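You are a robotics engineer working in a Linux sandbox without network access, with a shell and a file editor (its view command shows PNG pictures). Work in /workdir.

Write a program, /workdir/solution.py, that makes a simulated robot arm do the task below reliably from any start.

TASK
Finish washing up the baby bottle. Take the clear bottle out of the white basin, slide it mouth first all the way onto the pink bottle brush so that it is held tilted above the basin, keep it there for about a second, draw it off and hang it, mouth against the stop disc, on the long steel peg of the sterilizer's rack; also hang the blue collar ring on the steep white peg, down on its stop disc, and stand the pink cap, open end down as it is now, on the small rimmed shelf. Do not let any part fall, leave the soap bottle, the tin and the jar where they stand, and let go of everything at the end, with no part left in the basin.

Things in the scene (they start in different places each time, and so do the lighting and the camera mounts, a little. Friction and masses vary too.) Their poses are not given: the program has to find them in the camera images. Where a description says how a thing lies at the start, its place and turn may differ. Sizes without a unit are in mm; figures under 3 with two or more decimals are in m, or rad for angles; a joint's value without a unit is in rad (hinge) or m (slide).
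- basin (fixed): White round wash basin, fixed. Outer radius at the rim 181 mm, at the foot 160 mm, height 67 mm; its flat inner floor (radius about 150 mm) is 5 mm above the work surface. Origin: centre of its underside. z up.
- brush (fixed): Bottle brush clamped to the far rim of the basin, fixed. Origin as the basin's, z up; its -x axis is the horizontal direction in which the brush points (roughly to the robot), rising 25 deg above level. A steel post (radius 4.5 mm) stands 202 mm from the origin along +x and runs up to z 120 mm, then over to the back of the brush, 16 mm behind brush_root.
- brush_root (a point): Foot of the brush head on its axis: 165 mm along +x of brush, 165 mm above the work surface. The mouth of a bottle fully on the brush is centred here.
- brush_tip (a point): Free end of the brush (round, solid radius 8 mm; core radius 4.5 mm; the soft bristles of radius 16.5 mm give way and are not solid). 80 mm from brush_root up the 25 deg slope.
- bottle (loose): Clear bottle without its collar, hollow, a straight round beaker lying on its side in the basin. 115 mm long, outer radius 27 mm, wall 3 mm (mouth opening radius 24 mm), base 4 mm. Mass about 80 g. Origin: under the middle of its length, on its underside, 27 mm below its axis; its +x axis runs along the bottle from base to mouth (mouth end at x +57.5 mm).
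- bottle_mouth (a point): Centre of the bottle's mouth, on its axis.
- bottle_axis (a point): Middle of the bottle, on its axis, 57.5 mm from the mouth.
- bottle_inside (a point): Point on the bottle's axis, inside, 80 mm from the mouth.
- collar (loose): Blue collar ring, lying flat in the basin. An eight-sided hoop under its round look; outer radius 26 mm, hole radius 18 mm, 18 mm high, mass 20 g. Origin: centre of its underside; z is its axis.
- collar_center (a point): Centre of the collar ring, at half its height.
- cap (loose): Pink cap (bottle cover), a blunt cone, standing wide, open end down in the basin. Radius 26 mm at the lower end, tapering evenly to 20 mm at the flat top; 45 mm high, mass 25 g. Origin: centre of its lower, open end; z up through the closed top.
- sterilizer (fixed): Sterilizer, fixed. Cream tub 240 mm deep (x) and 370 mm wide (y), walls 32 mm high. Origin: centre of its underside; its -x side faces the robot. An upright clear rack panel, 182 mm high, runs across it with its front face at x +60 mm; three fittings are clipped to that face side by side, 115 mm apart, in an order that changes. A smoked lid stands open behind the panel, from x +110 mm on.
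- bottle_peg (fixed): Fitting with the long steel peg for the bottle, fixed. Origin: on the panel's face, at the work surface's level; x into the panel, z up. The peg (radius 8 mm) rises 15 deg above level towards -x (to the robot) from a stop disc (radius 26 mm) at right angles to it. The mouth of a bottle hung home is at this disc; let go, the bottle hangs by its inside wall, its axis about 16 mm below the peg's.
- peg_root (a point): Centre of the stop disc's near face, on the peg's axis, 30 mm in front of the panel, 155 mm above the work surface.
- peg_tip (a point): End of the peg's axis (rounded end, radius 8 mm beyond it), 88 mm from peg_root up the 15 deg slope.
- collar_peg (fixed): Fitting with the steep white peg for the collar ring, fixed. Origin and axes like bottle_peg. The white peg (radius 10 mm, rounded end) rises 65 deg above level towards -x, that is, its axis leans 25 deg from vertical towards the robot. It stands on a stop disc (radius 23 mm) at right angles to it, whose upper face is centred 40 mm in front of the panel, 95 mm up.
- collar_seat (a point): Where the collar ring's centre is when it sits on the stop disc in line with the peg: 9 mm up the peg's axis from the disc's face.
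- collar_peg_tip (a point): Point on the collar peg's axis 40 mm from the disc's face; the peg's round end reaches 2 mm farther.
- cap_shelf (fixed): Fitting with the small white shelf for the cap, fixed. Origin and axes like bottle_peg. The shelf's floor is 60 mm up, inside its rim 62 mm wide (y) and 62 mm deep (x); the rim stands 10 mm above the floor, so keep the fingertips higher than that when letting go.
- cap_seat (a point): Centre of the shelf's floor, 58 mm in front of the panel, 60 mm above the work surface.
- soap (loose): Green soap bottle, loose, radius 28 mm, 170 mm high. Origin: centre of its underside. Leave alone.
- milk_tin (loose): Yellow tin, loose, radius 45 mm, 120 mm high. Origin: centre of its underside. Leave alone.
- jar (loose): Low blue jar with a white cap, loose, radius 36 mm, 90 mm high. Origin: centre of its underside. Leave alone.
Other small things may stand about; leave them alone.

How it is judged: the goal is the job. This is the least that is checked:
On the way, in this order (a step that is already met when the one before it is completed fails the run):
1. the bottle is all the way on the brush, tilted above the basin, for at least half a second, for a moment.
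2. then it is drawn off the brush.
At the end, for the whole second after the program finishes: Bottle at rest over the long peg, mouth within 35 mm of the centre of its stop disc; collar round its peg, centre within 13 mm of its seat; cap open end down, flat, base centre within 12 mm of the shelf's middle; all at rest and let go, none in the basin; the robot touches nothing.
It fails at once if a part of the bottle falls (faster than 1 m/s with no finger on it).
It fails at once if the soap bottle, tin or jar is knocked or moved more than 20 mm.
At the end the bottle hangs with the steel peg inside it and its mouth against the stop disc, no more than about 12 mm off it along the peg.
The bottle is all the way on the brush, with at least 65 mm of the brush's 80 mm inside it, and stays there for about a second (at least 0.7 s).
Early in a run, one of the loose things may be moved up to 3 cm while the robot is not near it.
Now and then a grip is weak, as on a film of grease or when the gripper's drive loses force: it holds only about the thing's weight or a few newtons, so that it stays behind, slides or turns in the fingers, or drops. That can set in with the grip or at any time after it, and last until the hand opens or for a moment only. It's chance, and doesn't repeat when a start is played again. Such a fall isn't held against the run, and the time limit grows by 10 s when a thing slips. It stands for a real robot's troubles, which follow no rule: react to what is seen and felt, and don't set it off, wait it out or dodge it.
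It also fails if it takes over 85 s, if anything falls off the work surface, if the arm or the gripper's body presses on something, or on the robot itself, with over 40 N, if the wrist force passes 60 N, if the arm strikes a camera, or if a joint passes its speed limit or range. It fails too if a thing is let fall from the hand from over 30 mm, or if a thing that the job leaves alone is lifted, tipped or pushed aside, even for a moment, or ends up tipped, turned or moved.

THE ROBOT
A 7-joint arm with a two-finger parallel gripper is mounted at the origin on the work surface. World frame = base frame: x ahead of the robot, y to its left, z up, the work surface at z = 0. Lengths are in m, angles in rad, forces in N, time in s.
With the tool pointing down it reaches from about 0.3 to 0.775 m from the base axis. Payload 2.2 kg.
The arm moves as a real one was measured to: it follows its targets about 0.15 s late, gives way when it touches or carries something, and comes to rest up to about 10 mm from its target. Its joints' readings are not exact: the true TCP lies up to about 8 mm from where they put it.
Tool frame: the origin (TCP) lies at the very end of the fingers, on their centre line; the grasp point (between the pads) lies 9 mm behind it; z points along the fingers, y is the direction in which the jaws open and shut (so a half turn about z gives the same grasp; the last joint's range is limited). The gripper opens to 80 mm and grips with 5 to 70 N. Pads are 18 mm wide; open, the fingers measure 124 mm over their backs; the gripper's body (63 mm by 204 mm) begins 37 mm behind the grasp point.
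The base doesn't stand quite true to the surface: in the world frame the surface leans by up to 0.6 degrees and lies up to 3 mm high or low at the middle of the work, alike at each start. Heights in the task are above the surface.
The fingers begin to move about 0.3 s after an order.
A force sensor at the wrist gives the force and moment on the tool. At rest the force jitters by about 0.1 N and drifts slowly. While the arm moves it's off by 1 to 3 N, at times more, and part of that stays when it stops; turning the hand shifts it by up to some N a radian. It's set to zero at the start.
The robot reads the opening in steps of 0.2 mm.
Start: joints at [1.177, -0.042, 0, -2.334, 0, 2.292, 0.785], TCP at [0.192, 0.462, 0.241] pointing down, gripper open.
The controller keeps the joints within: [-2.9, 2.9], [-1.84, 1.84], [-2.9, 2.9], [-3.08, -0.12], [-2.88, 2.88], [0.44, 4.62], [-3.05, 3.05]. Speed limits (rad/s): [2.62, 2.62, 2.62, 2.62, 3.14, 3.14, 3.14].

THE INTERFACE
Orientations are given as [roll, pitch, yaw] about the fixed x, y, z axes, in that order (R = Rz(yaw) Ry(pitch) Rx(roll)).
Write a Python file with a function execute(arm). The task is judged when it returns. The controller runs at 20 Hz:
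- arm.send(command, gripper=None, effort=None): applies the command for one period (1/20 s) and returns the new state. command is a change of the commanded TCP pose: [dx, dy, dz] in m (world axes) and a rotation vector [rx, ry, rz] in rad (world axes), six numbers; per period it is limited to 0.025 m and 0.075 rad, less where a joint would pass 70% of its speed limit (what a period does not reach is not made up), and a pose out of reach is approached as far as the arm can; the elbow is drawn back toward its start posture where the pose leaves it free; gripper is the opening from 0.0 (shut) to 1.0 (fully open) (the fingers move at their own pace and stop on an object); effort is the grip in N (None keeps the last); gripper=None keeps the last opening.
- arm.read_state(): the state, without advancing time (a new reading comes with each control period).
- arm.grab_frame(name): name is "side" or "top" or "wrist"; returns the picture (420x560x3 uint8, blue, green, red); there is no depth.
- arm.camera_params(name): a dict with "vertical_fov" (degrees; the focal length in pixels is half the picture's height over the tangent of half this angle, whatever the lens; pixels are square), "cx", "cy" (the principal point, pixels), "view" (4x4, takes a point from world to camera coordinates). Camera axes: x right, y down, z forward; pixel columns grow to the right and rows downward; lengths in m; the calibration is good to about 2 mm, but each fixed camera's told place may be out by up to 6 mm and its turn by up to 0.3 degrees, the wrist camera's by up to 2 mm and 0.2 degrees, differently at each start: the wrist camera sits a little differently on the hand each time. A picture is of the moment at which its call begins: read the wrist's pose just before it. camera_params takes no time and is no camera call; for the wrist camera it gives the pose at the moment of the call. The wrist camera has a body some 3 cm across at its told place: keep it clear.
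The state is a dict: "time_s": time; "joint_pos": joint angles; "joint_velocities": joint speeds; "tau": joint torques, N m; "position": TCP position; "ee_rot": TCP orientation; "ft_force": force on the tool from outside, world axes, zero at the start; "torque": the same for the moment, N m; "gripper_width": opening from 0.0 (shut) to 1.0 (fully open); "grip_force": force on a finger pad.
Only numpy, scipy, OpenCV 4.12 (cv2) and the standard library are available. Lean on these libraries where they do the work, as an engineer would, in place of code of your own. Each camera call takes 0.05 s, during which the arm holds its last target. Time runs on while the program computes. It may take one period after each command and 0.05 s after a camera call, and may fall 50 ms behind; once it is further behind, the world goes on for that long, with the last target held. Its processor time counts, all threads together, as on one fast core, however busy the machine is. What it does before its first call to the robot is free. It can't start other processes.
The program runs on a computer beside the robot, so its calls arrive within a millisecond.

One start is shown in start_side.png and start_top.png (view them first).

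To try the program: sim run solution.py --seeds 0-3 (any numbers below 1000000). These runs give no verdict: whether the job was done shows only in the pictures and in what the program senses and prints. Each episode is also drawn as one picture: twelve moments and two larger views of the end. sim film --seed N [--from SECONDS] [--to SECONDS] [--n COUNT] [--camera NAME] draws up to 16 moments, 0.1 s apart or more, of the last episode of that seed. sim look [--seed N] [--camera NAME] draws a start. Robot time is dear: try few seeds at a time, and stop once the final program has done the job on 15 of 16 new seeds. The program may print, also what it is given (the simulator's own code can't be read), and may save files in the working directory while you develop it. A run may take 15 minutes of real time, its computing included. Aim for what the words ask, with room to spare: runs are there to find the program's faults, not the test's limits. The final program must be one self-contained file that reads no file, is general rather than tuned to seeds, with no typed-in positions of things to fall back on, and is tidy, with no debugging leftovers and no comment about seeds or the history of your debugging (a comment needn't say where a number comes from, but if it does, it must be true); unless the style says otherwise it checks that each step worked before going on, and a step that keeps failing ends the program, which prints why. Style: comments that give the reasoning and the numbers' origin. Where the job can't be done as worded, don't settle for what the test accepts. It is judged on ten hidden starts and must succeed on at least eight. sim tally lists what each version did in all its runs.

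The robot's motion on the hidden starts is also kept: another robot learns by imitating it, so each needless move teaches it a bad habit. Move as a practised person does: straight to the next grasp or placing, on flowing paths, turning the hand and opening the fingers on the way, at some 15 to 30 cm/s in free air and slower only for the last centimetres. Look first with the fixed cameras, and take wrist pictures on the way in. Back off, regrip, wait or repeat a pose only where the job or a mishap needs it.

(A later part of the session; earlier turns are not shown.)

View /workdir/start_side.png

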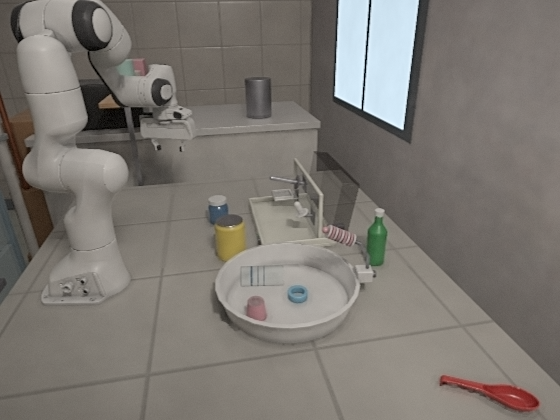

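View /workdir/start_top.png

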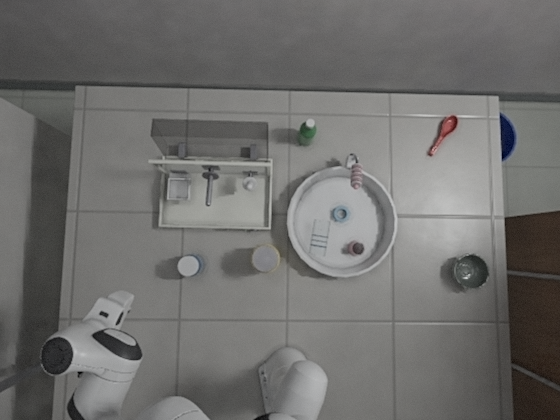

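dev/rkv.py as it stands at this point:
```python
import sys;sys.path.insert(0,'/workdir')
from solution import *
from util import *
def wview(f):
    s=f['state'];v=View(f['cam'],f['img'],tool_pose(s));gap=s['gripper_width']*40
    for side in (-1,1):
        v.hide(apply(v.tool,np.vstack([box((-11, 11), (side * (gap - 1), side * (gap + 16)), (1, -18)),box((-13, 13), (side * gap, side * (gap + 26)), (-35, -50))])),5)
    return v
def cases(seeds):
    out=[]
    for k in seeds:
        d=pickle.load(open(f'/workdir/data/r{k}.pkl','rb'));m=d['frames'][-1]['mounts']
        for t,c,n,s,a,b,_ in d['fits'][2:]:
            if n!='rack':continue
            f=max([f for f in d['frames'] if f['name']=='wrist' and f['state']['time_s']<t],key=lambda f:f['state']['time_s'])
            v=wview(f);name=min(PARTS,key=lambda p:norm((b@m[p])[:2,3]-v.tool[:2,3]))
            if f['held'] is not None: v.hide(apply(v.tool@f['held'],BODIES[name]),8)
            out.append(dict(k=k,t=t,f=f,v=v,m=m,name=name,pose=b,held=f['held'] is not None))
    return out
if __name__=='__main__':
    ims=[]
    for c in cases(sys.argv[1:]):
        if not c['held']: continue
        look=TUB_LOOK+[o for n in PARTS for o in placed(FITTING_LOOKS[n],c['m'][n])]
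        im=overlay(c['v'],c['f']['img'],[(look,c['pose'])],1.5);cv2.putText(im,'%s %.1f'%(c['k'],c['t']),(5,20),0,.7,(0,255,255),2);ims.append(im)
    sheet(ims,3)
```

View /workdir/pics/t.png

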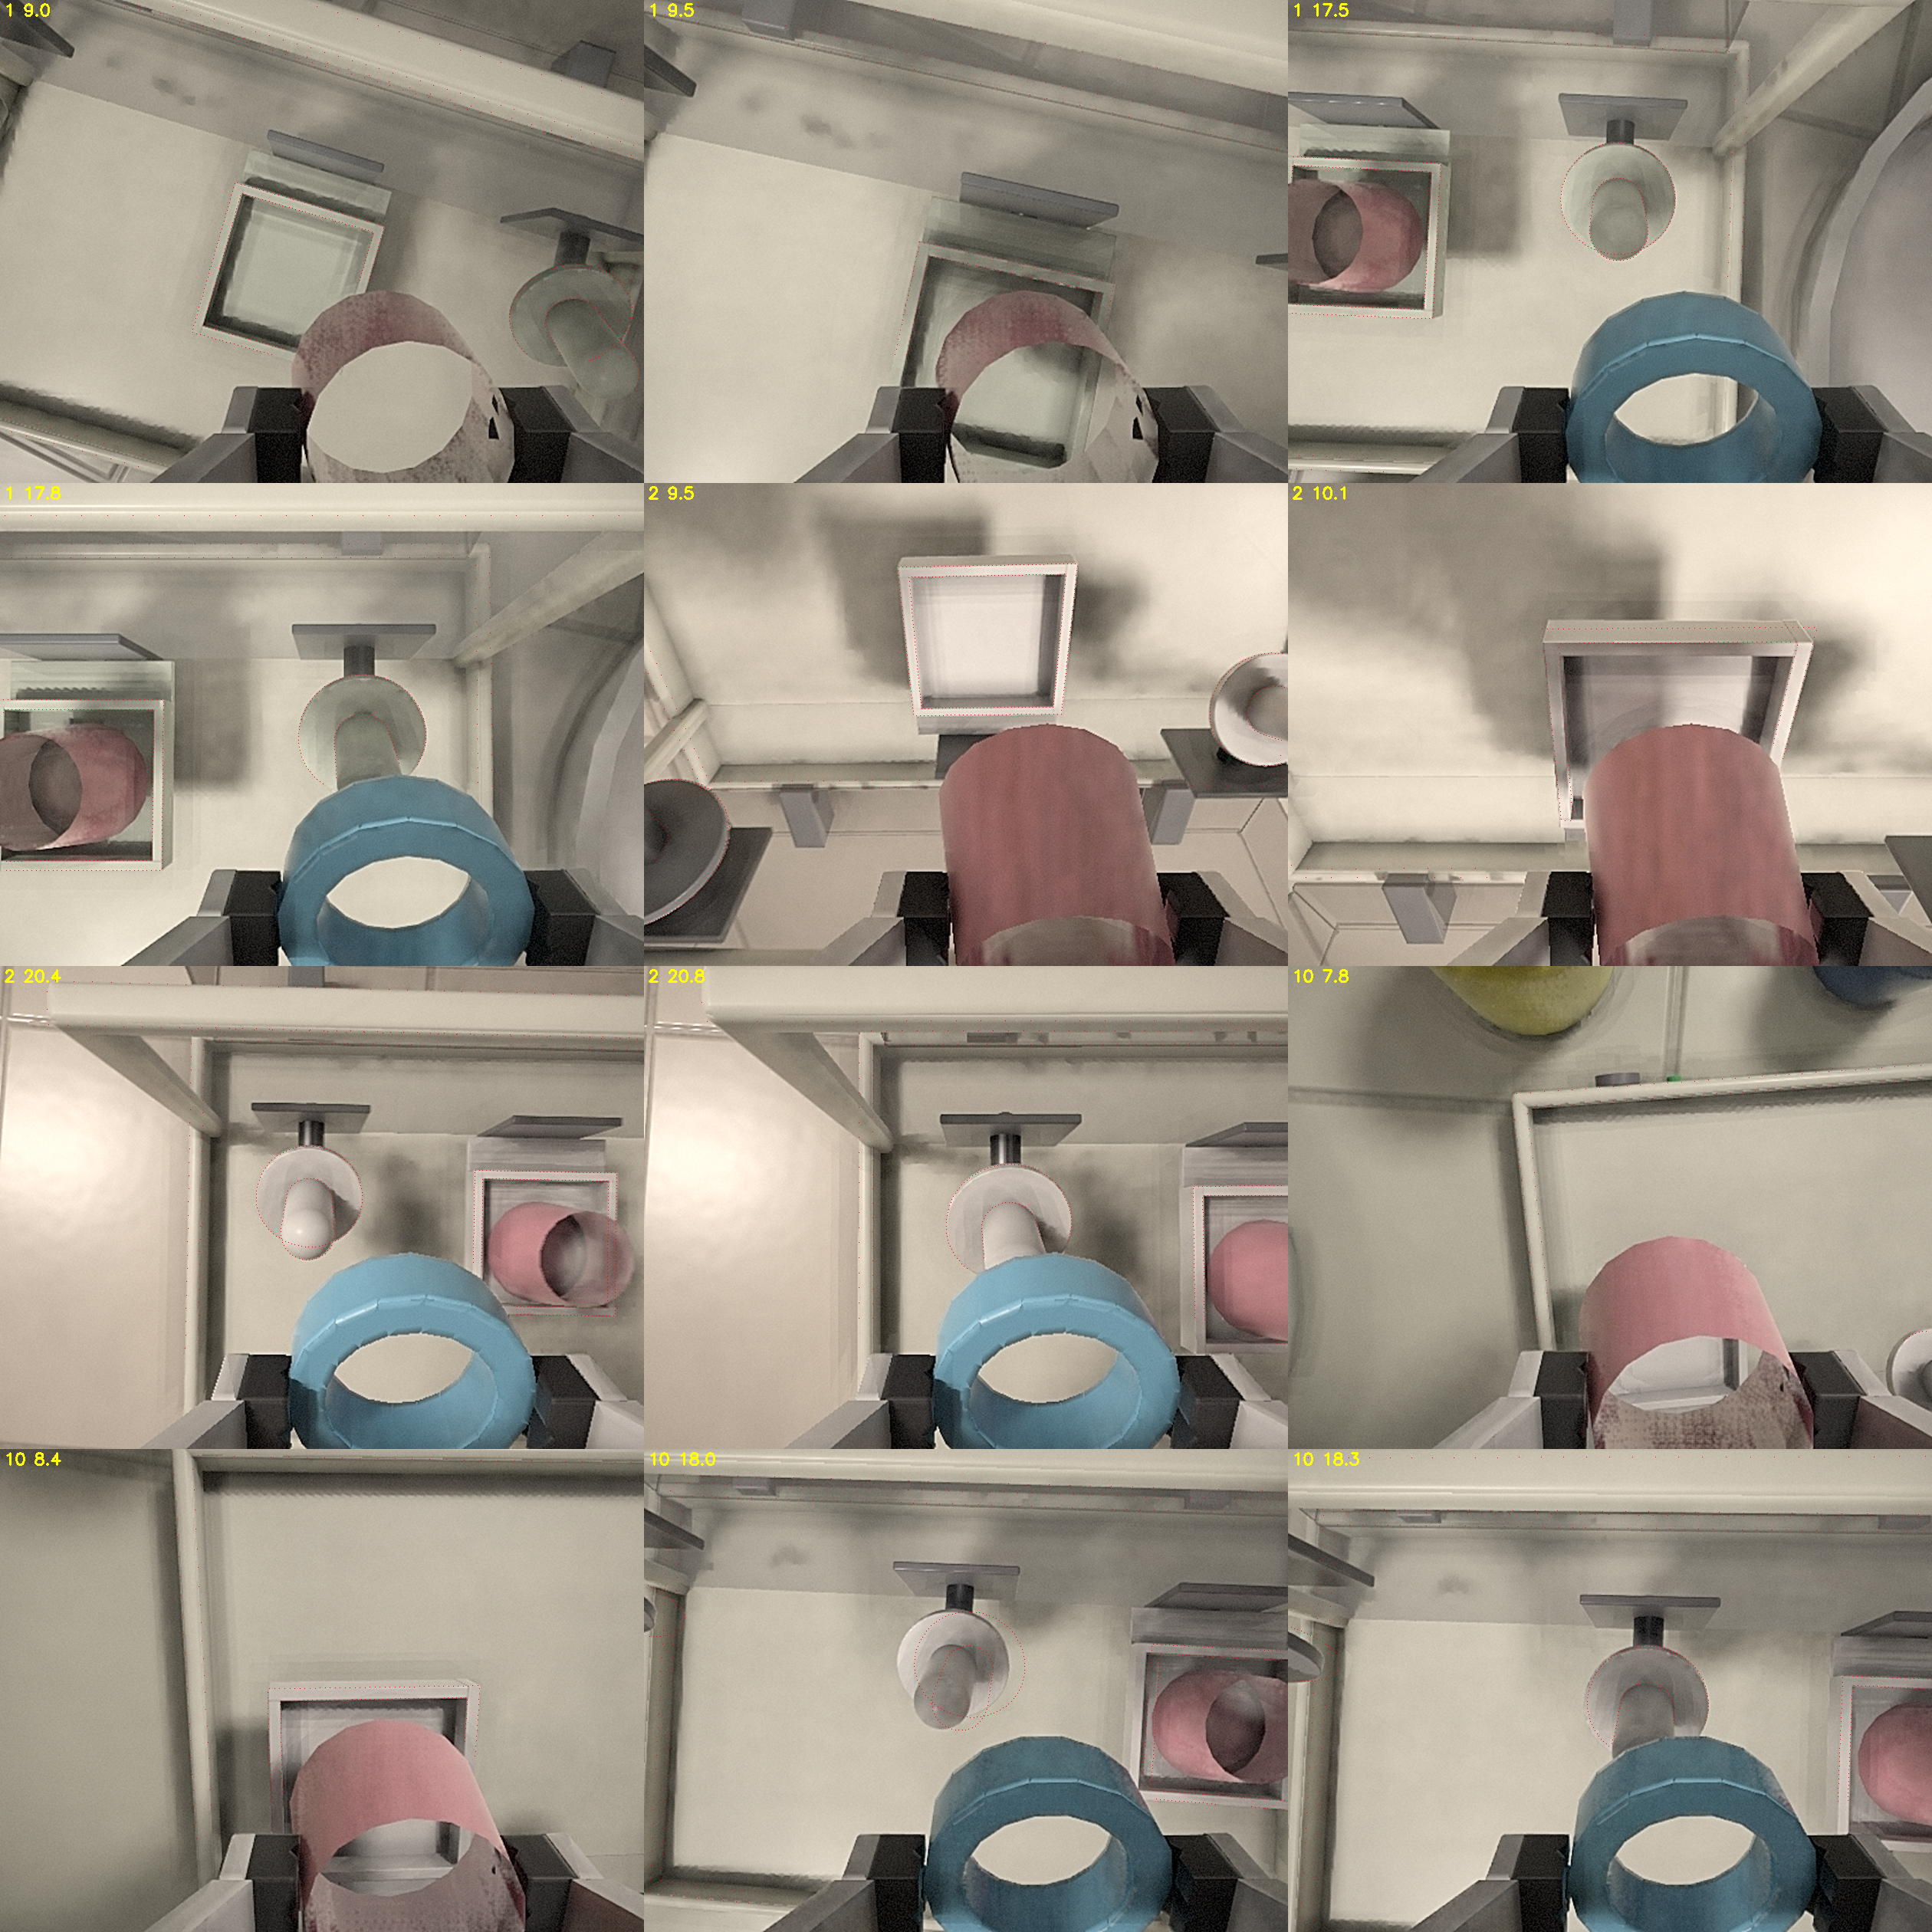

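```bash
cd /workdir/dev && cat > rkb.py <<'E'
import sys,time;sys.path.insert(0,'/workdir')
from rkv import *
from scipy.ndimage import maximum_filter
C=cases(['1','2','3','6','10'])
def level(p,about):
    q=frame(p[:3,3],Z*math.atan2(p[1,0],p[0,0]));return frame((p@about)[:3,3]-(q@about)[:3,3])@q
FL=dict(FITTING_LOOKS)
FL['cap']=FITTING_LOOKS['cap'][:1]+[Outline(box((-35, 35), (-35, 35), [10])),Outline(box((-35, 35), (-35, 35), [10,-4]))]
def look(c,fl=FL,bar=False): return TUB_LOOK[:2+bar]+[o for n in PARTS for o in placed(fl[n],c['m'][n])]
if __name__=='__main__':
  rng=np.random.default_rng(0);ims=[];truth=[]
  for c in C:
    p0=level(c['pose'],c['m'][c['name']]);L=look(c);v=c['v']
    fits=[v.fit(L,frame(np.r_[rng.normal(size=2)*.004,rng.normal()*.002])@p0,(.01,.01,.01,.003,.003,.02),(9,6,4,3,2,2)) for i in range(40)]
    p,s=max(fits,key=lambda f:f[1]);truth.append(p)
    print(c['k'],'%.1f'%c['t'],c['name'],'%.2f'%s,len(v.trace(L,p)[0]),((p@c['m'][c['name']])[:3,3]/MM).round(1),((p@c['m'][c['name']]-c['pose']@c['m'][c['name']])[:3,3]/MM).round(1),(Rotation.from_matrix(p[:3,:3]).as_euler('xyz')/MM).round(0),'z peg %.1f'%((p@c['m']['bottle'])[2,3]/MM))
    if c['held'] and c['name']=='cap':
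        im=cv2.resize(cv2.convertScaleAbs(c['f']['img'],alpha=1.1),None,fx=2,fy=2,interpolation=cv2.INTER_CUBIC)
        for q in v.trace(L,p,8)[1]: cv2.circle(im,tuple(np.rint(q*2+.5).astype(int).tolist()),2,(0,0,255),-1)
        ims.append(im)
  sheet(ims[:6],2);pickle.dump(truth,open('/workdir/data/racktruth.pkl','wb'))
E
python3 rkb.py
```

View /workdir/pics/t.png

```text
1 9.0 cap 0.85 440 [511.5 260.8  66.6] [-0.2 -0.   0. ] [  0.  -2. 205.] z peg 161.7
1 9.5 cap 0.96 252 [510.2 261.3  70.1] [-0.6 -0.5  7.2] [  0.  -0. 205.] z peg 165.2
1 11.3 cap 0.87 483 [511.  261.5  66.8] [ 0.1 -0.1  2. ] [  0.  -1. 206.] z peg 161.9
1 17.5 collar 0.86 448 [552.1 151.7 101.7] [0.1 0.  0. ] [  1.  -1. 203.] z peg 161.8
1 17.8 collar 0.91 430 [552.1 152.1 101.7] [0.2 0.1 0.1] [  0.  -3. 206.] z peg 161.8
1 20.2 collar 0.91 430 [552.  151.5 100.9] [0.3 0.1 0.3] [ -0.   1. 202.] z peg 160.8
1 33.7 bottle 0.92 439 [518.  378.1 160.4] [-0.4  0.  -1.4] [ -0.  -5. 209.] z peg 160.4
2 9.5 cap 0.93 503 [587.8 214.7  66.3] [ 0.   0.1 -0.1] [ 1. -1. 61.] z peg 161.1
2 10.1 cap 0.77 324 [580.7 214.2  65.8] [-2.2 -0.4 -0.3] [ 0. -0. 49.] z peg 160.7
2 12.1 cap 0.82 399 [586.6 215.4  67.5] [-0.8 -0.1  0.5] [ 0. -1. 65.] z peg 162.5
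2 20.4 collar 0.83 452 [595.1 333.7 101.4] [ 0.1  0.3 -0.3] [ 2. -1. 64.] z peg 160.9
2 20.8 collar 0.92 283 [595.  333.7 101.9] [0.4 0.6 0.6] [ 1. -1. 61.] z peg 161.6
2 24.4 collar 0.74 359 [595.2 332.5 102.2] [ 0.2  0.2 -0.5] [ 2. -0. 61.] z peg 161.9
2 37.4 bottle 0.84 528 [618.8  98.1 159.5] [-0.4 -0.5 -0.8] [-3. -4. 45.] z peg 159.5
3 9.1 cap 0.84 402 [551.  295.9  68.1] [-0.3  0.1  0. ] [  2.  -1. 271.] z peg 162.9
3 9.6 cap 0.81 319 [549.5 296.   67. ] [ 0.2  0.1 -0. ] [ -0.   1. 269.] z peg 162.0
3 11.6 cap 0.90 570 [550.6 296.1  67.7] [-0.1  0.1  0.2] [  2.  -2. 267.] z peg 162.5
3 19.6 collar 0.86 503 [538.1 412.8 103.9] [ 0.1  0.4 -0. ] [  2.  -2. 264.] z peg 163.4
3 20.0 collar 0.90 297 [537.9 413.  103.5] [0.3 0.6 0. ] [  1.  -2. 261.] z peg 163.4
3 22.4 collar 0.75 358 [544.7 414.  103.5] [ 6.5  2.3 -0.1] [  0.   0. 263.] z peg 163.4
3 36.1 bottle 0.88 557 [608.6 187.  160.5] [-0.  -0.3 -0.9] [ -2.  -5. 250.] z peg 160.5
6 9.7 cap 0.93 409 [485.6 332.5  68.3] [ 0.2  0.  -0. ] [  1.  -1. 217.] z peg 163.0
6 10.4 cap 0.94 411 [484.6 332.3  67.4] [ 0.2 -0.  -0.1] [  2.  -0. 217.] z peg 162.0
6 12.4 cap 0.91 537 [485.4 332.1  67.8] [ 0.1 -0.  -0. ] [  1.  -3. 214.] z peg 162.6
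6 20.4 collar 0.85 484 [525.8 225.  102.9] [0.  0.3 0.2] [  2.  -2. 217.] z peg 162.7
6 20.7 collar 0.94 397 [525.2 225.4 103.2] [0.1 0.2 0.6] [ -0.  -2. 220.] z peg 163.2
6 23.0 collar 0.72 405 [525.6 225.  102.8] [-0.1  0.1 -0.6] [  0.  -1. 220.] z peg 162.8
6 36.0 bottle 0.82 389 [562.  109.5 160.9] [-0.3 -0.2 -0.2] [ -1.  -0. 204.] z peg 160.9
10 7.8 cap 1.00 99 [530.4 192.9  65.5] [-0.  -0.1  0.1] [ -0.  -0. 128.] z peg 160.5
10 8.4 cap 0.94 260 [529.4 193.6  63.4] [ 0.   0.1 -0.2] [ -1.  -1. 133.] z peg 158.3
10 10.5 cap 0.94 439 [530.  193.3  63.5] [ 0.2  0.1 -0.5] [ -2.  -2. 130.] z peg 158.2
10 18.0 collar 0.91 437 [528.9 318.  101.3] [-0.3  6.7  3.8] [  3.  -4. 129.] z peg 161.7
10 18.3 collar 0.89 328 [528.2 318.7 101.6] [-0.3  1.2  5.6] [  1.  -3. 130.] z peg 161.7
10 21.1 collar 0.80 382 [528.5 317.9  99.8] [0.1 0.2 2.7] [  0.   0. 133.] z peg 159.9
10 35.4 bottle 0.88 324 [525.6 431.4 157.8] [ 3.7  0.8 -0.7] [ -1.  -1. 132.] z peg 157.8
```

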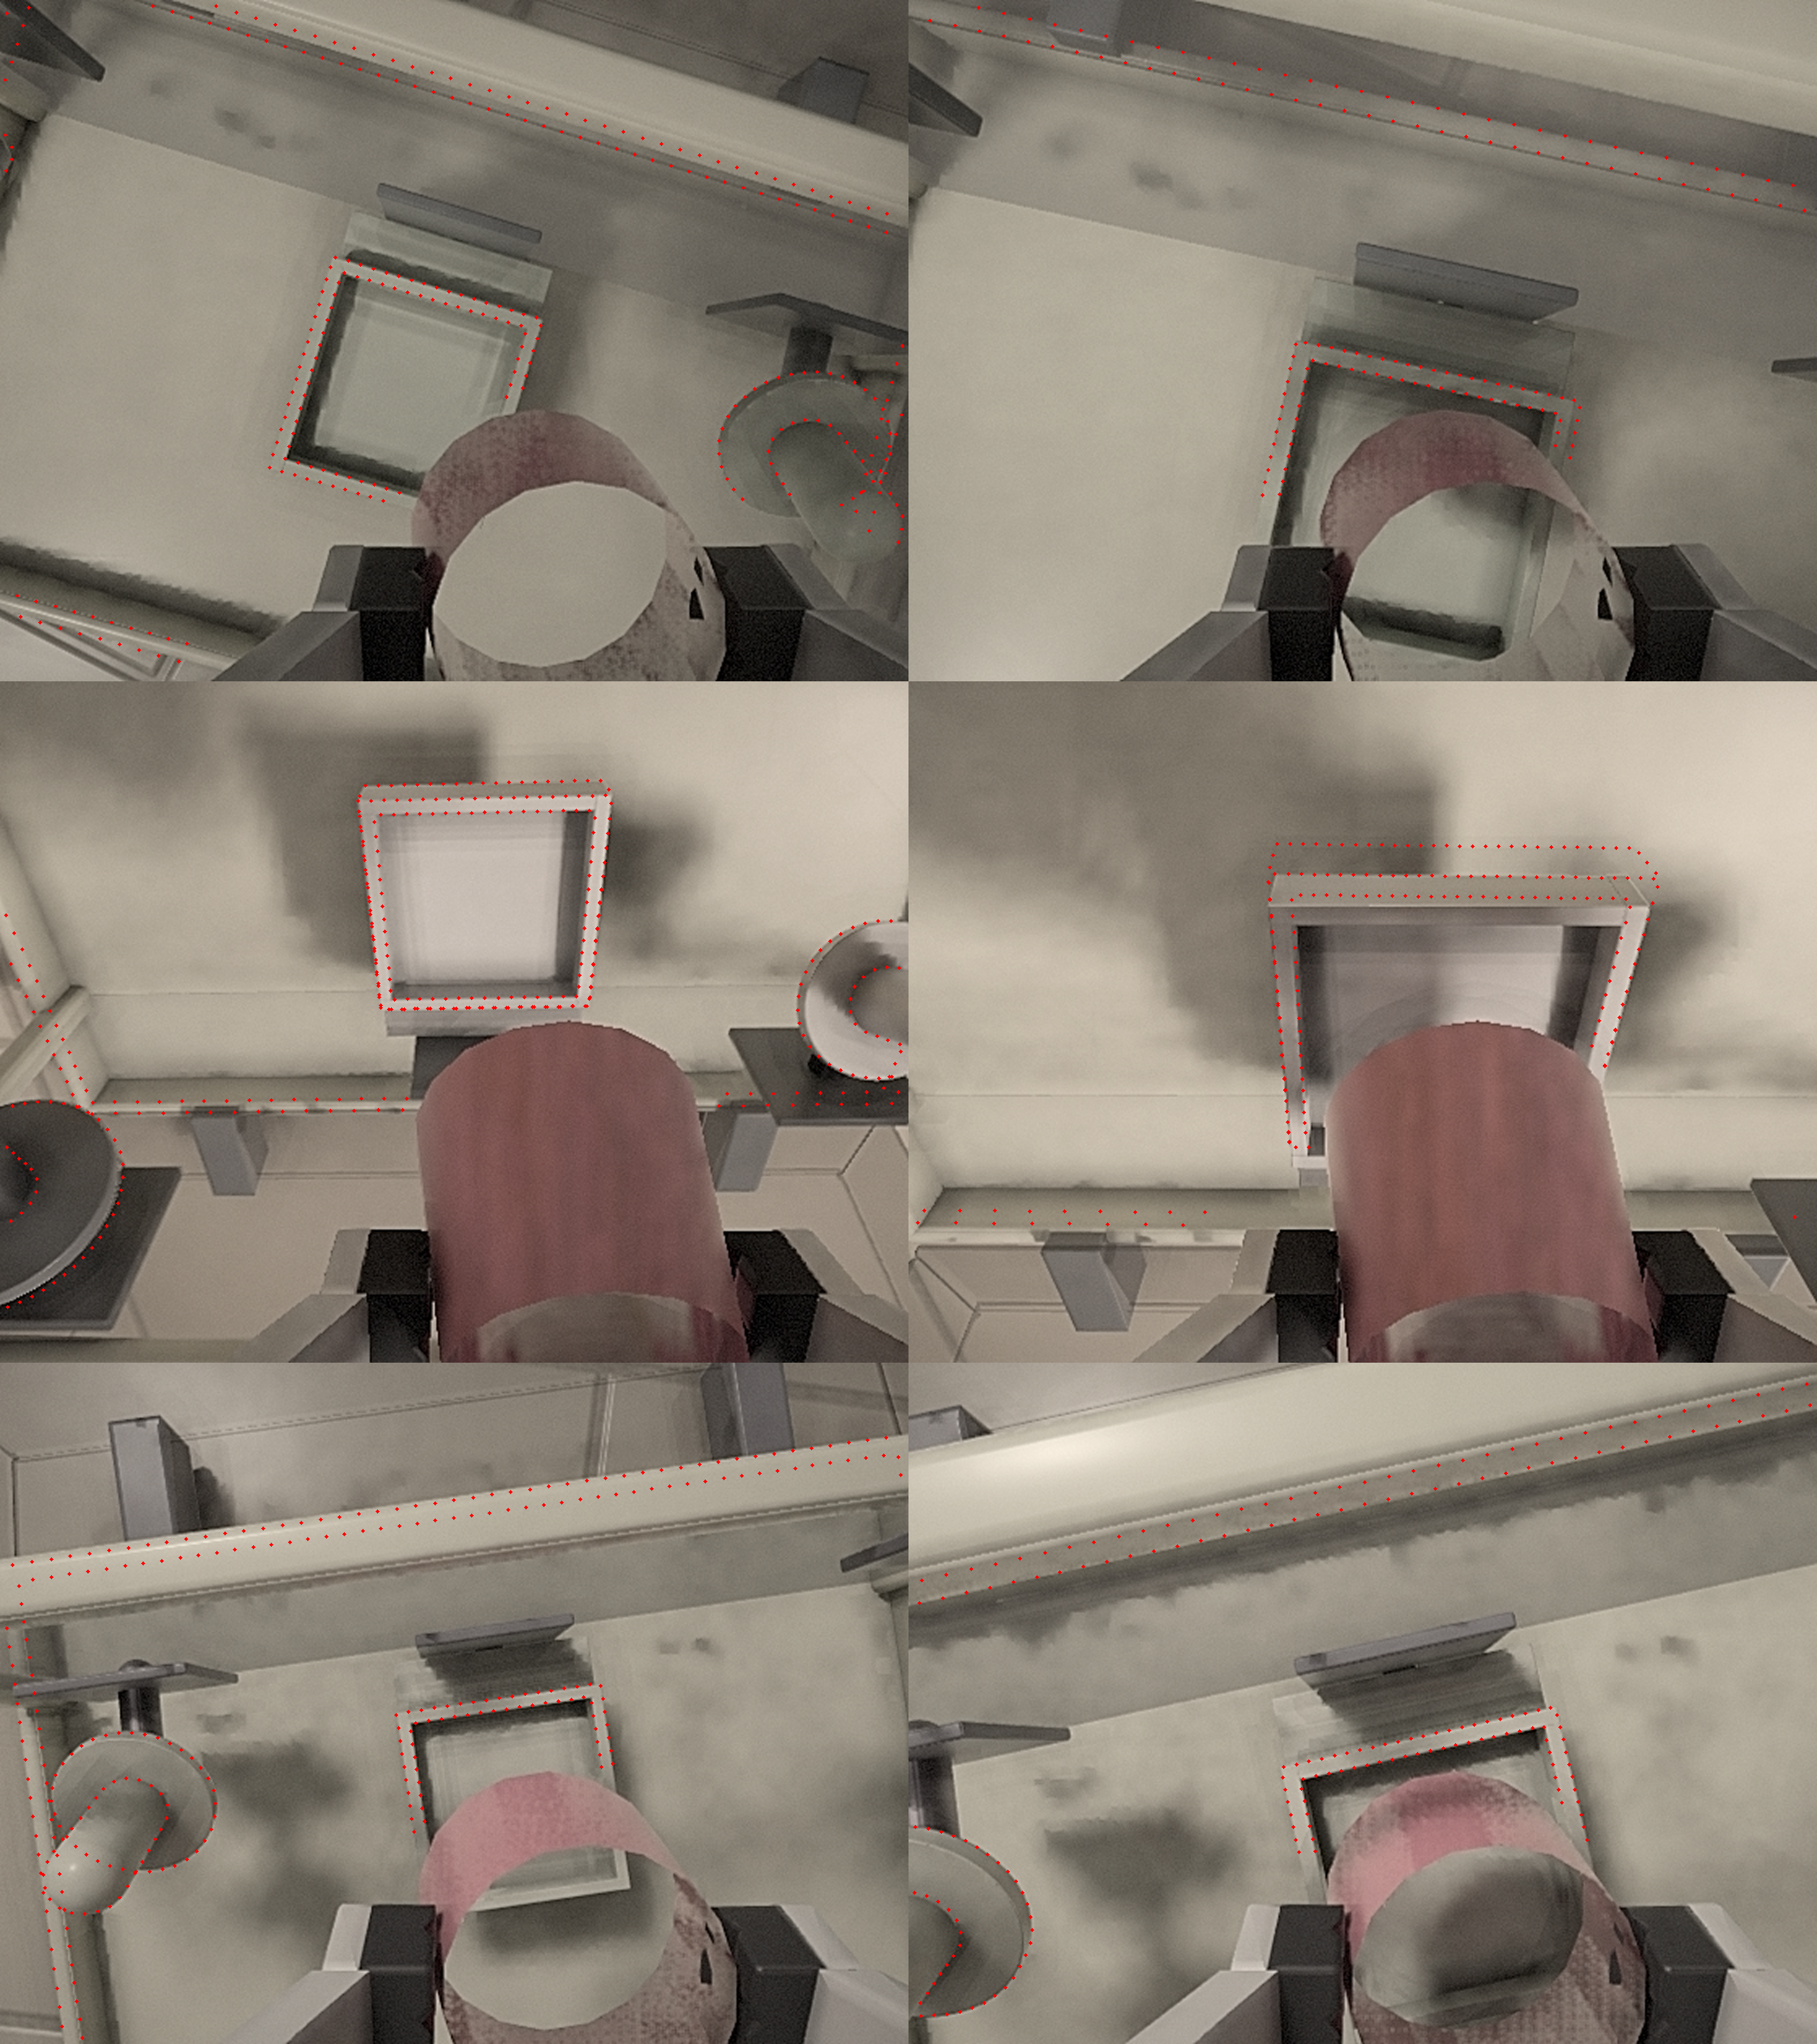

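```bash
cd /workdir/dev && cat > rkb2.py <<'E'
from rkb import *
def scores(self,model,pose,shifts,step,npts=80):
    world,_,normals,colours=self.trace(model,pose)
    some=slice(None,None,len(world)//npts+1);world,normals,colours=world[some],normals[some],colours[some]
    camera=np.float32(apply(self.T,world))[:,None]+np.float32(shifts@self.T[:3,:3].T)
    at=camera[...,:2]/camera[...,2:]*np.float32(self.focal)+np.float32(self.centre)
    gap=np.float32(normals*np.maximum(1,.6*step*self.focal/camera[:,len(shifts)//2,2:]))[:,None]
    s=contrast((self.colour_at(at-gap)-self.colour_at(at+gap))/2,colours)*self.usable_at(at)
    return np.mean(s/(s+3*FAINT),axis=0)
def sharp(v,L,p): return scores(v,L,p,np.zeros((1,3)),0,9999)[0]
def peaks(v,L,p,span,step,k,npts):
    n=round(span/step);sh=np.mgrid[-n:n+1,-n:n+1].reshape(2,-1).T@np.array([X,Y])*step
    s=scores(v,L,p,sh,step,npts);m=maximum_filter(s.reshape(2*n+1,-1),3).ravel()
    i=np.argsort(-np.where(s==m,s,0))[:k];return [frame(sh[j])@p for j in i]
BAR=box((54,75),(-185,185),(168,188))
def hidebar(v,p):
    pts=apply(p,np.linspace(BAR[[0,1,4,5]],BAR[[2,3,6,7]],20).reshape(-1,3));pts=pts[apply(v.T,pts)[:,2]>.02]
    if len(pts)>3: v.hide(pts,3)
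if __name__=='__main__':
  rng=np.random.default_rng(0);truth=[]
  for c in C:
    p0=level(c['pose'],c['m'][c['name']]);L=look(c);v=c['v'];hidebar(v,p0)
    fits=[v.fit(L,frame(np.r_[rng.normal(size=2)*.005,rng.normal()*.002])@p0,(.01,.01,.005,.003,.003,.02),(9,6,4,3,2,2)) for i in range(80)]
    fits=sorted([(sharp(v,L,p),s,p) for p,s in fits],key=lambda f:-f[0]);sc,s,p=fits[0];truth.append(p)
    at=lambda p:(p@c['m'][c['name']])[:3,3]/MM
    riv=next((f for f in fits if norm((at(f[2])-at(p))[:2])>3),fits[0])
    print(c['k'],'%.1f'%c['t'],c['name'],'%.2f %.2f'%(sc,s),len(v.trace(L,p)[0]),at(p).round(1),(at(p)-at(c['pose'])).round(1),(Rotation.from_matrix(p[:3,:3]).as_euler('xyz')/MM).round(0),'rival %.2f %.2f'%riv[:2],(at(riv[2])-at(p)).round(1))
  pickle.dump(truth,open('/workdir/data/racktruth.pkl','wb'))
E
OPENBLAS_NUM_THREADS=1 python3 rkb2.py
```

```text
1 9.0 cap 0.59 0.91 362 [511.4 260.8  66.6] [-0.2 -0.  -0. ] [  1.  -0. 205.] rival 0.49 0.76 [ 0.9 -4.  -0.1]
1 9.5 cap 0.67 0.98 172 [510.8 262.6  57.9] [ 0.   0.8 -5. ] [ -0.   0. 208.] rival 0.63 0.88 [ 1.  -4.1 -2. ]
1 11.3 cap 0.56 0.90 451 [511.  261.5  66.5] [ 0.1 -0.1  1.7] [  0.  -0. 205.] rival 0.47 0.76 [  2.7  -1.9 -11.1]
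1 17.5 collar 0.56 0.86 448 [552.1 151.7 101.7] [0.1 0.  0. ] [  1.  -1. 203.] rival 0.46 0.74 [ 3.   1.  -1.5]
1 17.8 collar 0.63 0.88 364 [552.  152.1 101.3] [ 0.1  0.1 -0.2] [  1.  -0. 204.] rival 0.49 0.71 [3.9 0.8 0. ]
1 20.2 collar 0.65 0.94 359 [552.1 151.5 101. ] [0.4 0.1 0.4] [  0.  -0. 203.] rival 0.47 0.78 [-3.6 -0.5 -0.5]
1 33.7 bottle 0.55 0.91 426 [518.  378.1 160.5] [-0.3  0.1 -1.2] [  0.  -5. 210.] rival 0.49 0.81 [5.4 1.1 0.8]
2 9.5 cap 0.67 0.92 501 [587.7 214.6  66.6] [-0.1  0.   0.2] [ 3. -1. 58.] rival 0.50 0.76 [-3.7 -0.2 -0.5]
2 10.1 cap 0.60 0.90 307 [586.4 214.6  66.3] [3.5 0.  0.2] [ 0. -0. 64.] rival 0.56 0.75 [ 3.1  3.2 -6.6]
2 12.1 cap 0.53 0.81 399 [586.6 215.4  67.4] [-0.8 -0.1  0.5] [ 0. -1. 65.] rival 0.45 0.69 [ 4.9 -1.4 -7.7]
2 20.4 collar 0.57 0.92 379 [595.  333.6 101.3] [-0.   0.3 -0.5] [ 2. -0. 64.] rival 0.43 0.72 [ 0.5 -4.2  0.5]
2 20.8 collar 0.63 0.95 222 [594.9 333.5 101.3] [ 0.3  0.3 -0. ] [ 2. -0. 63.] rival 0.48 0.73 [-3.5  0.2  0.6]
2 24.4 collar 0.62 0.89 290 [595.3 332.4 101.7] [ 0.3  0.1 -1. ] [ 1. -0. 60.] rival 0.51 0.80 [-3.   0.1  1. ]
2 37.4 bottle 0.58 0.83 525 [618.8  98.1 159.6] [-0.4 -0.4 -0.7] [-3. -4. 45.] rival 0.55 0.82 [ 5.6  0.8 -0.1]
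3 9.1 cap 0.68 0.94 297 [550.9 295.9  68. ] [-0.3  0.1 -0.1] [  2.  -0. 269.] rival 0.56 0.82 [-3.8 -0.5 -0.4]
3 9.6 cap 0.74 0.94 243 [549.6 296.   67.1] [0.2 0.1 0.1] [  0.   0. 269.] rival 0.63 0.82 [-3.8 -0.4  0.1]
3 11.6 cap 0.66 0.95 482 [550.6 296.1  67.6] [-0.1  0.1  0.1] [  3.  -1. 268.] rival 0.46 0.75 [-3.7 -0.8  0.4]
3 19.6 collar 0.55 0.85 492 [538.2 412.8 103.2] [ 0.2  0.3 -0.7] [  3.  -1. 264.] rival 0.45 0.69 [ 2.  -3.5  0.6]
3 20.0 collar 0.63 0.94 237 [537.6 412.5 102.9] [ 0.   0.2 -0.7] [  2.  -0. 265.] rival 0.51 0.83 [-3.4 -0.4  0.7]
3 22.4 collar 0.62 0.90 287 [538.5 412.1 103. ] [ 0.2  0.4 -0.5] [  2.  -0. 263.] rival 0.52 0.80 [-2.  -2.2 -4.2]
3 36.1 bottle 0.57 0.87 556 [608.6 187.  160.4] [-0.1 -0.3 -0.9] [ -1.  -5. 250.] rival 0.50 0.84 [ 5.3  1.8 -0.3]
6 9.7 cap 0.57 0.92 407 [485.5 332.4  68.3] [0.1 0.  0. ] [  1.  -1. 216.] rival 0.42 0.69 [ 1.6 -3.2 -2.2]
6 10.4 cap 0.50 0.94 410 [484.7 332.3  67.3] [ 0.2 -0.1 -0.1] [  2.  -0. 216.] rival 0.42 0.73 [ 1.1 -3.5 -0.7]
6 12.4 cap 0.48 0.91 537 [485.4 332.1  67.8] [ 0.2 -0.  -0. ] [  2.  -3. 214.] rival 0.37 0.73 [ 4.2  1.1 -1.6]
6 20.4 collar 0.60 0.90 389 [525.7 224.9 102.8] [-0.1  0.2  0.1] [  3.  -1. 216.] rival 0.47 0.76 [ 3.8  1.2 -0.8]
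6 20.7 collar 0.65 0.96 307 [525.1 225.4 102.8] [0.  0.2 0.2] [  0.  -0. 219.] rival 0.51 0.82 [-0.6  3.9  0. ]
6 23.0 collar 0.64 0.91 322 [525.6 225.1 102.6] [-0.1  0.1 -0.7] [  0.  -0. 220.] rival 0.53 0.84 [-0.2  3.8 -0.5]
6 36.0 bottle 0.49 0.82 367 [562.  109.6 160.9] [-0.3 -0.1 -0.1] [ -1.  -0. 207.] rival 0.46 0.81 [ 3.2  0.8 -1.6]
10 7.8 cap 0.77 1.00 99 [530.4 192.9  65.6] [ 0.  -0.   0.2] [ -0.  -0. 128.] rival 0.57 0.82 [ 1.2 -8.9  1.7]
10 8.4 cap 0.57 0.94 260 [529.4 193.6  63.4] [ 0.   0.1 -0.3] [ -1.  -1. 133.] rival 0.56 0.77 [6.  1.1 4. ]
10 10.5 cap 0.58 0.94 439 [530.  193.3  63.5] [ 0.2  0.1 -0.5] [ -2.  -2. 130.] rival 0.47 0.75 [3.8 0.5 0.4]
10 18.0 collar 0.58 0.91 347 [528.4 317.8 100.3] [-0.8  6.5  2.8] [  2.   0. 135.] rival 0.48 0.74 [ 0.9 -4.  -0.6]
10 18.3 collar 0.57 0.88 243 [527.9 318.3 100.8] [-0.6  0.8  4.8] [  4.  -0. 135.] rival 0.46 0.78 [ 2.1 -2.2 -7. ]
10 21.1 collar 0.59 0.88 292 [528.5 317.8  99.8] [0.2 0.2 2.6] [  0.  -0. 132.] rival 0.49 0.76 [ 0.7 -4.5 -1.3]
10 35.4 bottle 0.61 0.86 324 [525.5 431.4 158.2] [ 3.6  0.9 -0.2] [ -1.  -1. 133.] rival 0.54 0.84 [3.4 0.8 2.9]
```

```bash
cd /workdir/dev && cat > rkb3.py <<'E'
from rkb2 import *
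truth=pickle.load(open('/workdir/data/racktruth.pkl','rb'));truth[1]=truth[0]
RIM=[Outline(box((-119,-112),(-184,184),[31]),BRIGHT)]+[Outline(box((-119,55),(s*177,s*184),[31]),BRIGHT) for s in(-1,1)]
def old(v,L,p): return v.fit(L,v.slide(L,p,.022)[0],(.01,.01,.01,.01,.01,.02),(12,9,6,4,3,2))
def multi(k,npts,re,lam,dz,w=0,step=.002,span=.02):
    def f(v,L,p):
        c=[v.fit(L,q,(.005,.005,dz,.002,.002,.01),re) for q in [p]+peaks(v,L,p,span,step,k,npts)]
        return max(c,key=lambda f:f[1]+(w and w*sharp(v,L,f[0]))-lam*norm((f[0]-p)[:3,3]))
    return f
def bench(name,alg,lk,sxy,sz,n=8,mz=0):
    rng=np.random.default_rng(1);E=[];t=time.process_time();bad=Counter()
    for i,(c,T) in enumerate(zip(C,truth)):
        if not c['held']: continue
        L=lk(c);M=c['m'][c['name']]
        for _ in range(n):
            p=frame(np.r_[np.clip(rng.normal(size=2)*sxy,-.016,.016),rng.normal()*sz+mz])@level(T,M)@frame(rotvec=Z*rng.normal()*.005)
            q,s=alg(c['v'],L,p);e=((q@M-T@M)[:3,3]/MM);E.append(np.r_[e,s]);bad[c['k']+'/%.0f'%c['t']]+=norm(e[:2])>2.5 or abs(e[2])>4
    E=np.array(E);print('%-28s xy>2.5: %.3f  z>4: %.3f  ms %.0f'%(name,np.mean(norm(E[:,:2],axis=1)>2.5),np.mean(abs(E[:,2])>4),(time.process_time()-t)/len(E)*1e3),dict(+bad))
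l0=lambda c:look(c,FITTING_LOOKS,True)
l1=lambda c:RIM+[o for n in PARTS for o in placed(FL[n],c['m'][n])]
l2=lambda c:RIM+[o for n in PARTS for o in placed(FITTING_LOOKS[n],c['m'][n])]
if __name__=='__main__':
  for cond in((.008,.003,8,-.005),(.004,.002,8,0)):
    print(cond)
    bench('old',old,l0,*cond);bench('old l1',old,l1,*cond);bench('old l2',old,l2,*cond)
    for lk in(l1,l2):
        bench('multi3',multi(3,80,(9,6,4,3,2),0,.005),lk,*cond)
        bench('multi3 150',multi(3,150,(9,6,4,3,2),0,.005),lk,*cond)
        bench('multi3 150 w',multi(3,150,(9,6,4,3,2),0,.005,1),lk,*cond)
        bench('multi3 150 lam',multi(3,150,(9,6,4,3,2),4,.005),lk,*cond)
        bench('multi3 150 12',multi(3,150,(14,9,6,3,2),4,.005),lk,*cond)
E
OPENBLAS_NUM_THREADS=1 python3 rkb3.py
```

```text
(0.008, 0.003, 8, -0.005)
old                          xy>2.5: 0.094  z>4: 0.094  ms 22 {'1/10': np.int64(1), '1/18': np.int64(1), '2/10': np.int64(6), '2/21': np.int64(1), '3/9': np.int64(1), '3/20': np.int64(3), '6/10': np.int64(4), '6/21': np.int64(1), '10/18': np.int64(5)}
old l1                       xy>2.5: 0.181  z>4: 0.300  ms 23 {'1/9': np.int64(4), '1/10': np.int64(7), '1/18': np.int64(5), '2/10': np.int64(6), '2/21': np.int64(1), '3/9': np.int64(2), '3/10': np.int64(2), '3/20': np.int64(2), '6/10': np.int64(4), '6/21': np.int64(4), '10/8': np.int64(5), '10/18': np.int64(10)}
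old l2                       xy>2.5: 0.087  z>4: 0.156  ms 21 {'1/18': np.int64(3), '2/10': np.int64(5), '2/20': np.int64(1), '2/21': np.int64(3), '3/9': np.int64(2), '3/20': np.int64(3), '6/10': np.int64(4), '10/8': np.int64(1), '10/18': np.int64(9)}
multi3                       xy>2.5: 0.231  z>4: 0.312  ms 51 {'1/9': np.int64(4), '1/10': np.int64(4), '1/18': np.int64(6), '2/9': np.int64(1), '2/10': np.int64(6), '2/21': np.int64(1), '3/10': np.int64(3), '3/20': np.int64(4), '6/10': np.int64(5), '6/21': np.int64(6), '10/8': np.int64(3), '10/18': np.int64(9)}
multi3 150                   xy>2.5: 0.200  z>4: 0.312  ms 55 {'1/9': np.int64(3), '1/10': np.int64(4), '1/18': np.int64(7), '2/9': np.int64(1), '2/10': np.int64(6), '2/21': np.int64(1), '3/9': np.int64(1), '3/10': np.int64(3), '3/20': np.int64(3), '6/10': np.int64(5), '6/21': np.int64(6), '10/8': np.int64(2), '10/18': np.int64(9)}
multi3 150 w                 xy>2.5: 0.188  z>4: 0.300  ms 56 {'1/9': np.int64(3), '1/10': np.int64(4), '1/18': np.int64(6), '2/9': np.int64(1), '2/10': np.int64(6), '2/21': np.int64(1), '3/9': np.int64(1), '3/10': np.int64(3), '3/20': np.int64(2), '6/10': np.int64(5), '6/21': np.int64(6), '10/8': np.int64(2), '10/18': np.int64(9)}
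multi3 150 lam               xy>2.5: 0.212  z>4: 0.300  ms 43 {'1/9': np.int64(3), '1/10': np.int64(4), '1/18': np.int64(7), '2/9': np.int64(1), '2/10': np.int64(6), '2/21': np.int64(1), '3/9': np.int64(1), '3/10': np.int64(3), '3/20': np.int64(3), '6/10': np.int64(5), '6/21': np.int64(6), '10/8': np.int64(2), '10/18': np.int64(9)}
multi3 150 12                xy>2.5: 0.194  z>4: 0.231  ms 53 {'1/9': np.int64(3), '1/10': np.int64(8), '1/18': np.int64(4), '2/10': np.int64(6), '2/21': np.int64(1), '3/10': np.int64(3), '6/10': np.int64(2), '6/21': np.int64(6), '10/8': np.int64(2), '10/18': np.int64(8)}
multi3                       xy>2.5: 0.094  z>4: 0.125  ms 45 {'1/18': np.int64(2), '2/10': np.int64(4), '2/21': np.int64(1), '3/9': np.int64(1), '3/10': np.int64(1), '3/20': np.int64(1), '6/10': np.int64(2), '6/21': np.int64(3), '10/8': np.int64(1), '10/18': np.int64(7)}
multi3 150                   xy>2.5: 0.106  z>4: 0.131  ms 45 {'1/18': np.int64(1), '2/10': np.int64(4), '2/21': np.int64(1), '3/9': np.int64(1), '3/10': np.int64(1), '3/20': np.int64(2), '6/10': np.int64(2), '6/21': np.int64(4), '10/8': np.int64(1), '10/18': np.int64(7)}
multi3 150 w                 xy>2.5: 0.100  z>4: 0.131  ms 44 {'1/18': np.int64(1), '2/10': np.int64(4), '2/21': np.int64(1), '3/9': np.int64(1), '3/10': np.int64(1), '3/20': np.int64(2), '6/10': np.int64(2), '6/21': np.int64(4), '10/8': np.int64(1), '10/18': np.int64(7)}
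multi3 150 lam               xy>2.5: 0.106  z>4: 0.138  ms 39 {'1/18': np.int64(1), '2/10': np.int64(4), '2/21': np.int64(1), '3/9': np.int64(1), '3/10': np.int64(1), '3/20': np.int64(2), '6/10': np.int64(2), '6/21': np.int64(4), '10/8': np.int64(1), '10/18': np.int64(7)}
multi3 150 12                xy>2.5: 0.050  z>4: 0.062  ms 44 {'2/10': np.int64(1), '2/21': np.int64(1), '3/20': np.int64(1), '6/10': np.int64(1), '10/8': np.int64(1), '10/18': np.int64(6)}
(0.004, 0.002, 8, 0)
old                          xy>2.5: 0.025  z>4: 0.000  ms 16 {'2/10': np.int64(4)}
old l1                       xy>2.5: 0.037  z>4: 0.056  ms 20 {'1/10': np.int64(4), '1/18': np.int64(1), '2/10': np.int64(1), '3/10': np.int64(1), '6/21': np.int64(1), '10/18': np.int64(5)}
old l2                       xy>2.5: 0.050  z>4: 0.006  ms 20 {'2/10': np.int64(6), '10/18': np.int64(3)}
multi3                       xy>2.5: 0.006  z>4: 0.019  ms 61 {'1/10': np.int64(1), '10/18': np.int64(3)}
multi3 150                   xy>2.5: 0.000  z>4: 0.019  ms 52 {'1/10': np.int64(1), '10/18': np.int64(2)}
multi3 150 w                 xy>2.5: 0.000  z>4: 0.019  ms 57 {'1/10': np.int64(1), '10/18': np.int64(2)}
multi3 150 lam               xy>2.5: 0.000  z>4: 0.019  ms 51 {'1/10': np.int64(1), '10/18': np.int64(2)}
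multi3 150 12                xy>2.5: 0.044  z>4: 0.062  ms 47 {'1/10': np.int64(7), '3/10': np.int64(5), '3/20': np.int64(2), '10/8': np.int64(1), '10/18': np.int64(2)}
multi3                       xy>2.5: 0.013  z>4: 0.000  ms 39 {'2/10': np.int64(1), '10/18': np.int64(1)}
multi3 150                   xy>2.5: 0.006  z>4: 0.000  ms 43 {'2/10': np.int64(1)}
multi3 150 w                 xy>2.5: 0.000  z>4: 0.000  ms 53 {}
multi3 150 lam               xy>2.5: 0.006  z>4: 0.000  ms 46 {'2/10': np.int64(1)}
multi3 150 12                xy>2.5: 0.000  z>4: 0.006  ms 43 {'10/8': np.int64(1)}
```

```bash
cd /workdir/dev && cat > rkb4.py <<'E'
from rkb3 import *
def peaks3(v,L,p,span,step,k,npts,zs):
    n=round(span/step);g=np.arange(-n,n+1)*step
    sh=np.stack(np.meshgrid(g,g,np.array(zs)*MM,indexing='ij'),-1);shape=sh.shape[:3];sh=sh.reshape(-1,3)
    s=scores(v,L,p,sh,step,npts);m=maximum_filter(s.reshape(shape),(3,3,1)).ravel()
    i=np.argsort(-np.where(s==m,s,0))[:k];return [frame(sh[j])@p for j in i]
def m3(k,npts,re,zs,step=.002,span=.02,w=0,lam=0,dz=.005,inc=1):
    def f(v,L,p):
        c=[v.fit(L,q,(.005,.005,dz,.002,.002,.01),re) for q in [p]*inc+peaks3(v,L,p,span,step,k,npts,zs)]
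        return max(c,key=lambda f:f[1]+(w and w*sharp(v,L,f[0]))-lam*norm((f[0]-p)[:3,3]))
    return f
l3=lambda c:look(c,FITTING_LOOKS,False)
for cond in((.008,.003,10,-.005),(.004,.002,10,0)):
    print(cond)
    for lk in(l1,l2,l3):
        bench('3d k3',m3(3,80,(9,6,4,3,2),(-8,-4,0,4,8)),lk,*cond)
        bench('3d k3 w',m3(3,80,(9,6,4,3,2),(-8,-4,0,4,8),w=1),lk,*cond)
        bench('3d k1',m3(1,80,(9,6,4,3,2),(-8,-4,0,4,8),inc=1),lk,*cond)
        bench('3d k4 6',m3(4,100,(6,4,3,2),(-10,-5,0,5,10),w=1,inc=0),lk,*cond)
E
OPENBLAS_NUM_THREADS=1 python3 rkb4.py | sed 's/np.int64//g'
```

```text
(0.008, 0.003, 10, -0.005)
3d k3                        xy>2.5: 0.055  z>4: 0.075  ms 54 {'1/9': (1), '1/10': (4), '1/18': (1), '6/21': (3), '10/8': (1), '10/18': (7)}
3d k3 w                      xy>2.5: 0.055  z>4: 0.075  ms 67 {'1/9': (1), '1/10': (4), '1/18': (1), '6/21': (3), '10/8': (1), '10/18': (7)}
3d k1                        xy>2.5: 0.135  z>4: 0.225  ms 38 {'1/9': (1), '1/10': (9), '1/18': (6), '3/9': (1), '3/20': (2), '6/21': (8), '10/8': (6), '10/18': (14)}
3d k4 6                      xy>2.5: 0.035  z>4: 0.055  ms 54 {'1/10': (6), '6/21': (1), '10/8': (2), '10/18': (6)}
3d k3                        xy>2.5: 0.025  z>4: 0.015  ms 62 {'2/10': (3), '10/18': (4)}
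3d k3 w                      xy>2.5: 0.025  z>4: 0.015  ms 80 {'2/10': (3), '10/18': (4)}
3d k1                        xy>2.5: 0.115  z>4: 0.095  ms 47 {'1/10': (2), '2/10': (8), '3/9': (1), '6/10': (1), '6/21': (2), '10/8': (3), '10/18': (12)}
3d k4 6                      xy>2.5: 0.005  z>4: 0.015  ms 75 {'10/8': (2), '10/18': (1)}
3d k3                        xy>2.5: 0.010  z>4: 0.000  ms 72 {'1/10': (1), '10/18': (1)}
3d k3 w                      xy>2.5: 0.010  z>4: 0.000  ms 80 {'1/10': (1), '10/18': (1)}
3d k1                        xy>2.5: 0.075  z>4: 0.055  ms 48 {'1/9': (1), '1/10': (2), '2/10': (8), '2/20': (1), '6/20': (1), '6/21': (1), '10/8': (3), '10/18': (5)}
3d k4 6                      xy>2.5: 0.000  z>4: 0.000  ms 74 {}
(0.004, 0.002, 10, 0)
3d k3                        xy>2.5: 0.010  z>4: 0.020  ms 65 {'1/10': (1), '10/8': (1), '10/18': (2)}
3d k3 w                      xy>2.5: 0.010  z>4: 0.020  ms 84 {'1/10': (1), '10/8': (1), '10/18': (2)}
3d k1                        xy>2.5: 0.070  z>4: 0.080  ms 50 {'1/10': (4), '1/18': (1), '2/10': (2), '6/21': (5), '10/8': (3), '10/18': (5)}
3d k4 6                      xy>2.5: 0.015  z>4: 0.050  ms 74 {'1/10': (1), '10/8': (8), '10/18': (2)}
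3d k3                        xy>2.5: 0.005  z>4: 0.000  ms 74 {'2/10': (1)}
3d k3 w                      xy>2.5: 0.005  z>4: 0.000  ms 79 {'2/10': (1)}
3d k1                        xy>2.5: 0.040  z>4: 0.020  ms 46 {'2/10': (4), '10/8': (1), '10/18': (4)}
3d k4 6                      xy>2.5: 0.000  z>4: 0.035  ms 73 {'10/8': (7)}
3d k3                        xy>2.5: 0.000  z>4: 0.000  ms 72 {}
3d k3 w                      xy>2.5: 0.000  z>4: 0.000  ms 77 {}
3d k1                        xy>2.5: 0.015  z>4: 0.000  ms 47 {'2/10': (2), '10/8': (1)}
3d k4 6                      xy>2.5: 0.000  z>4: 0.005  ms 78 {'10/8': (1)}
```

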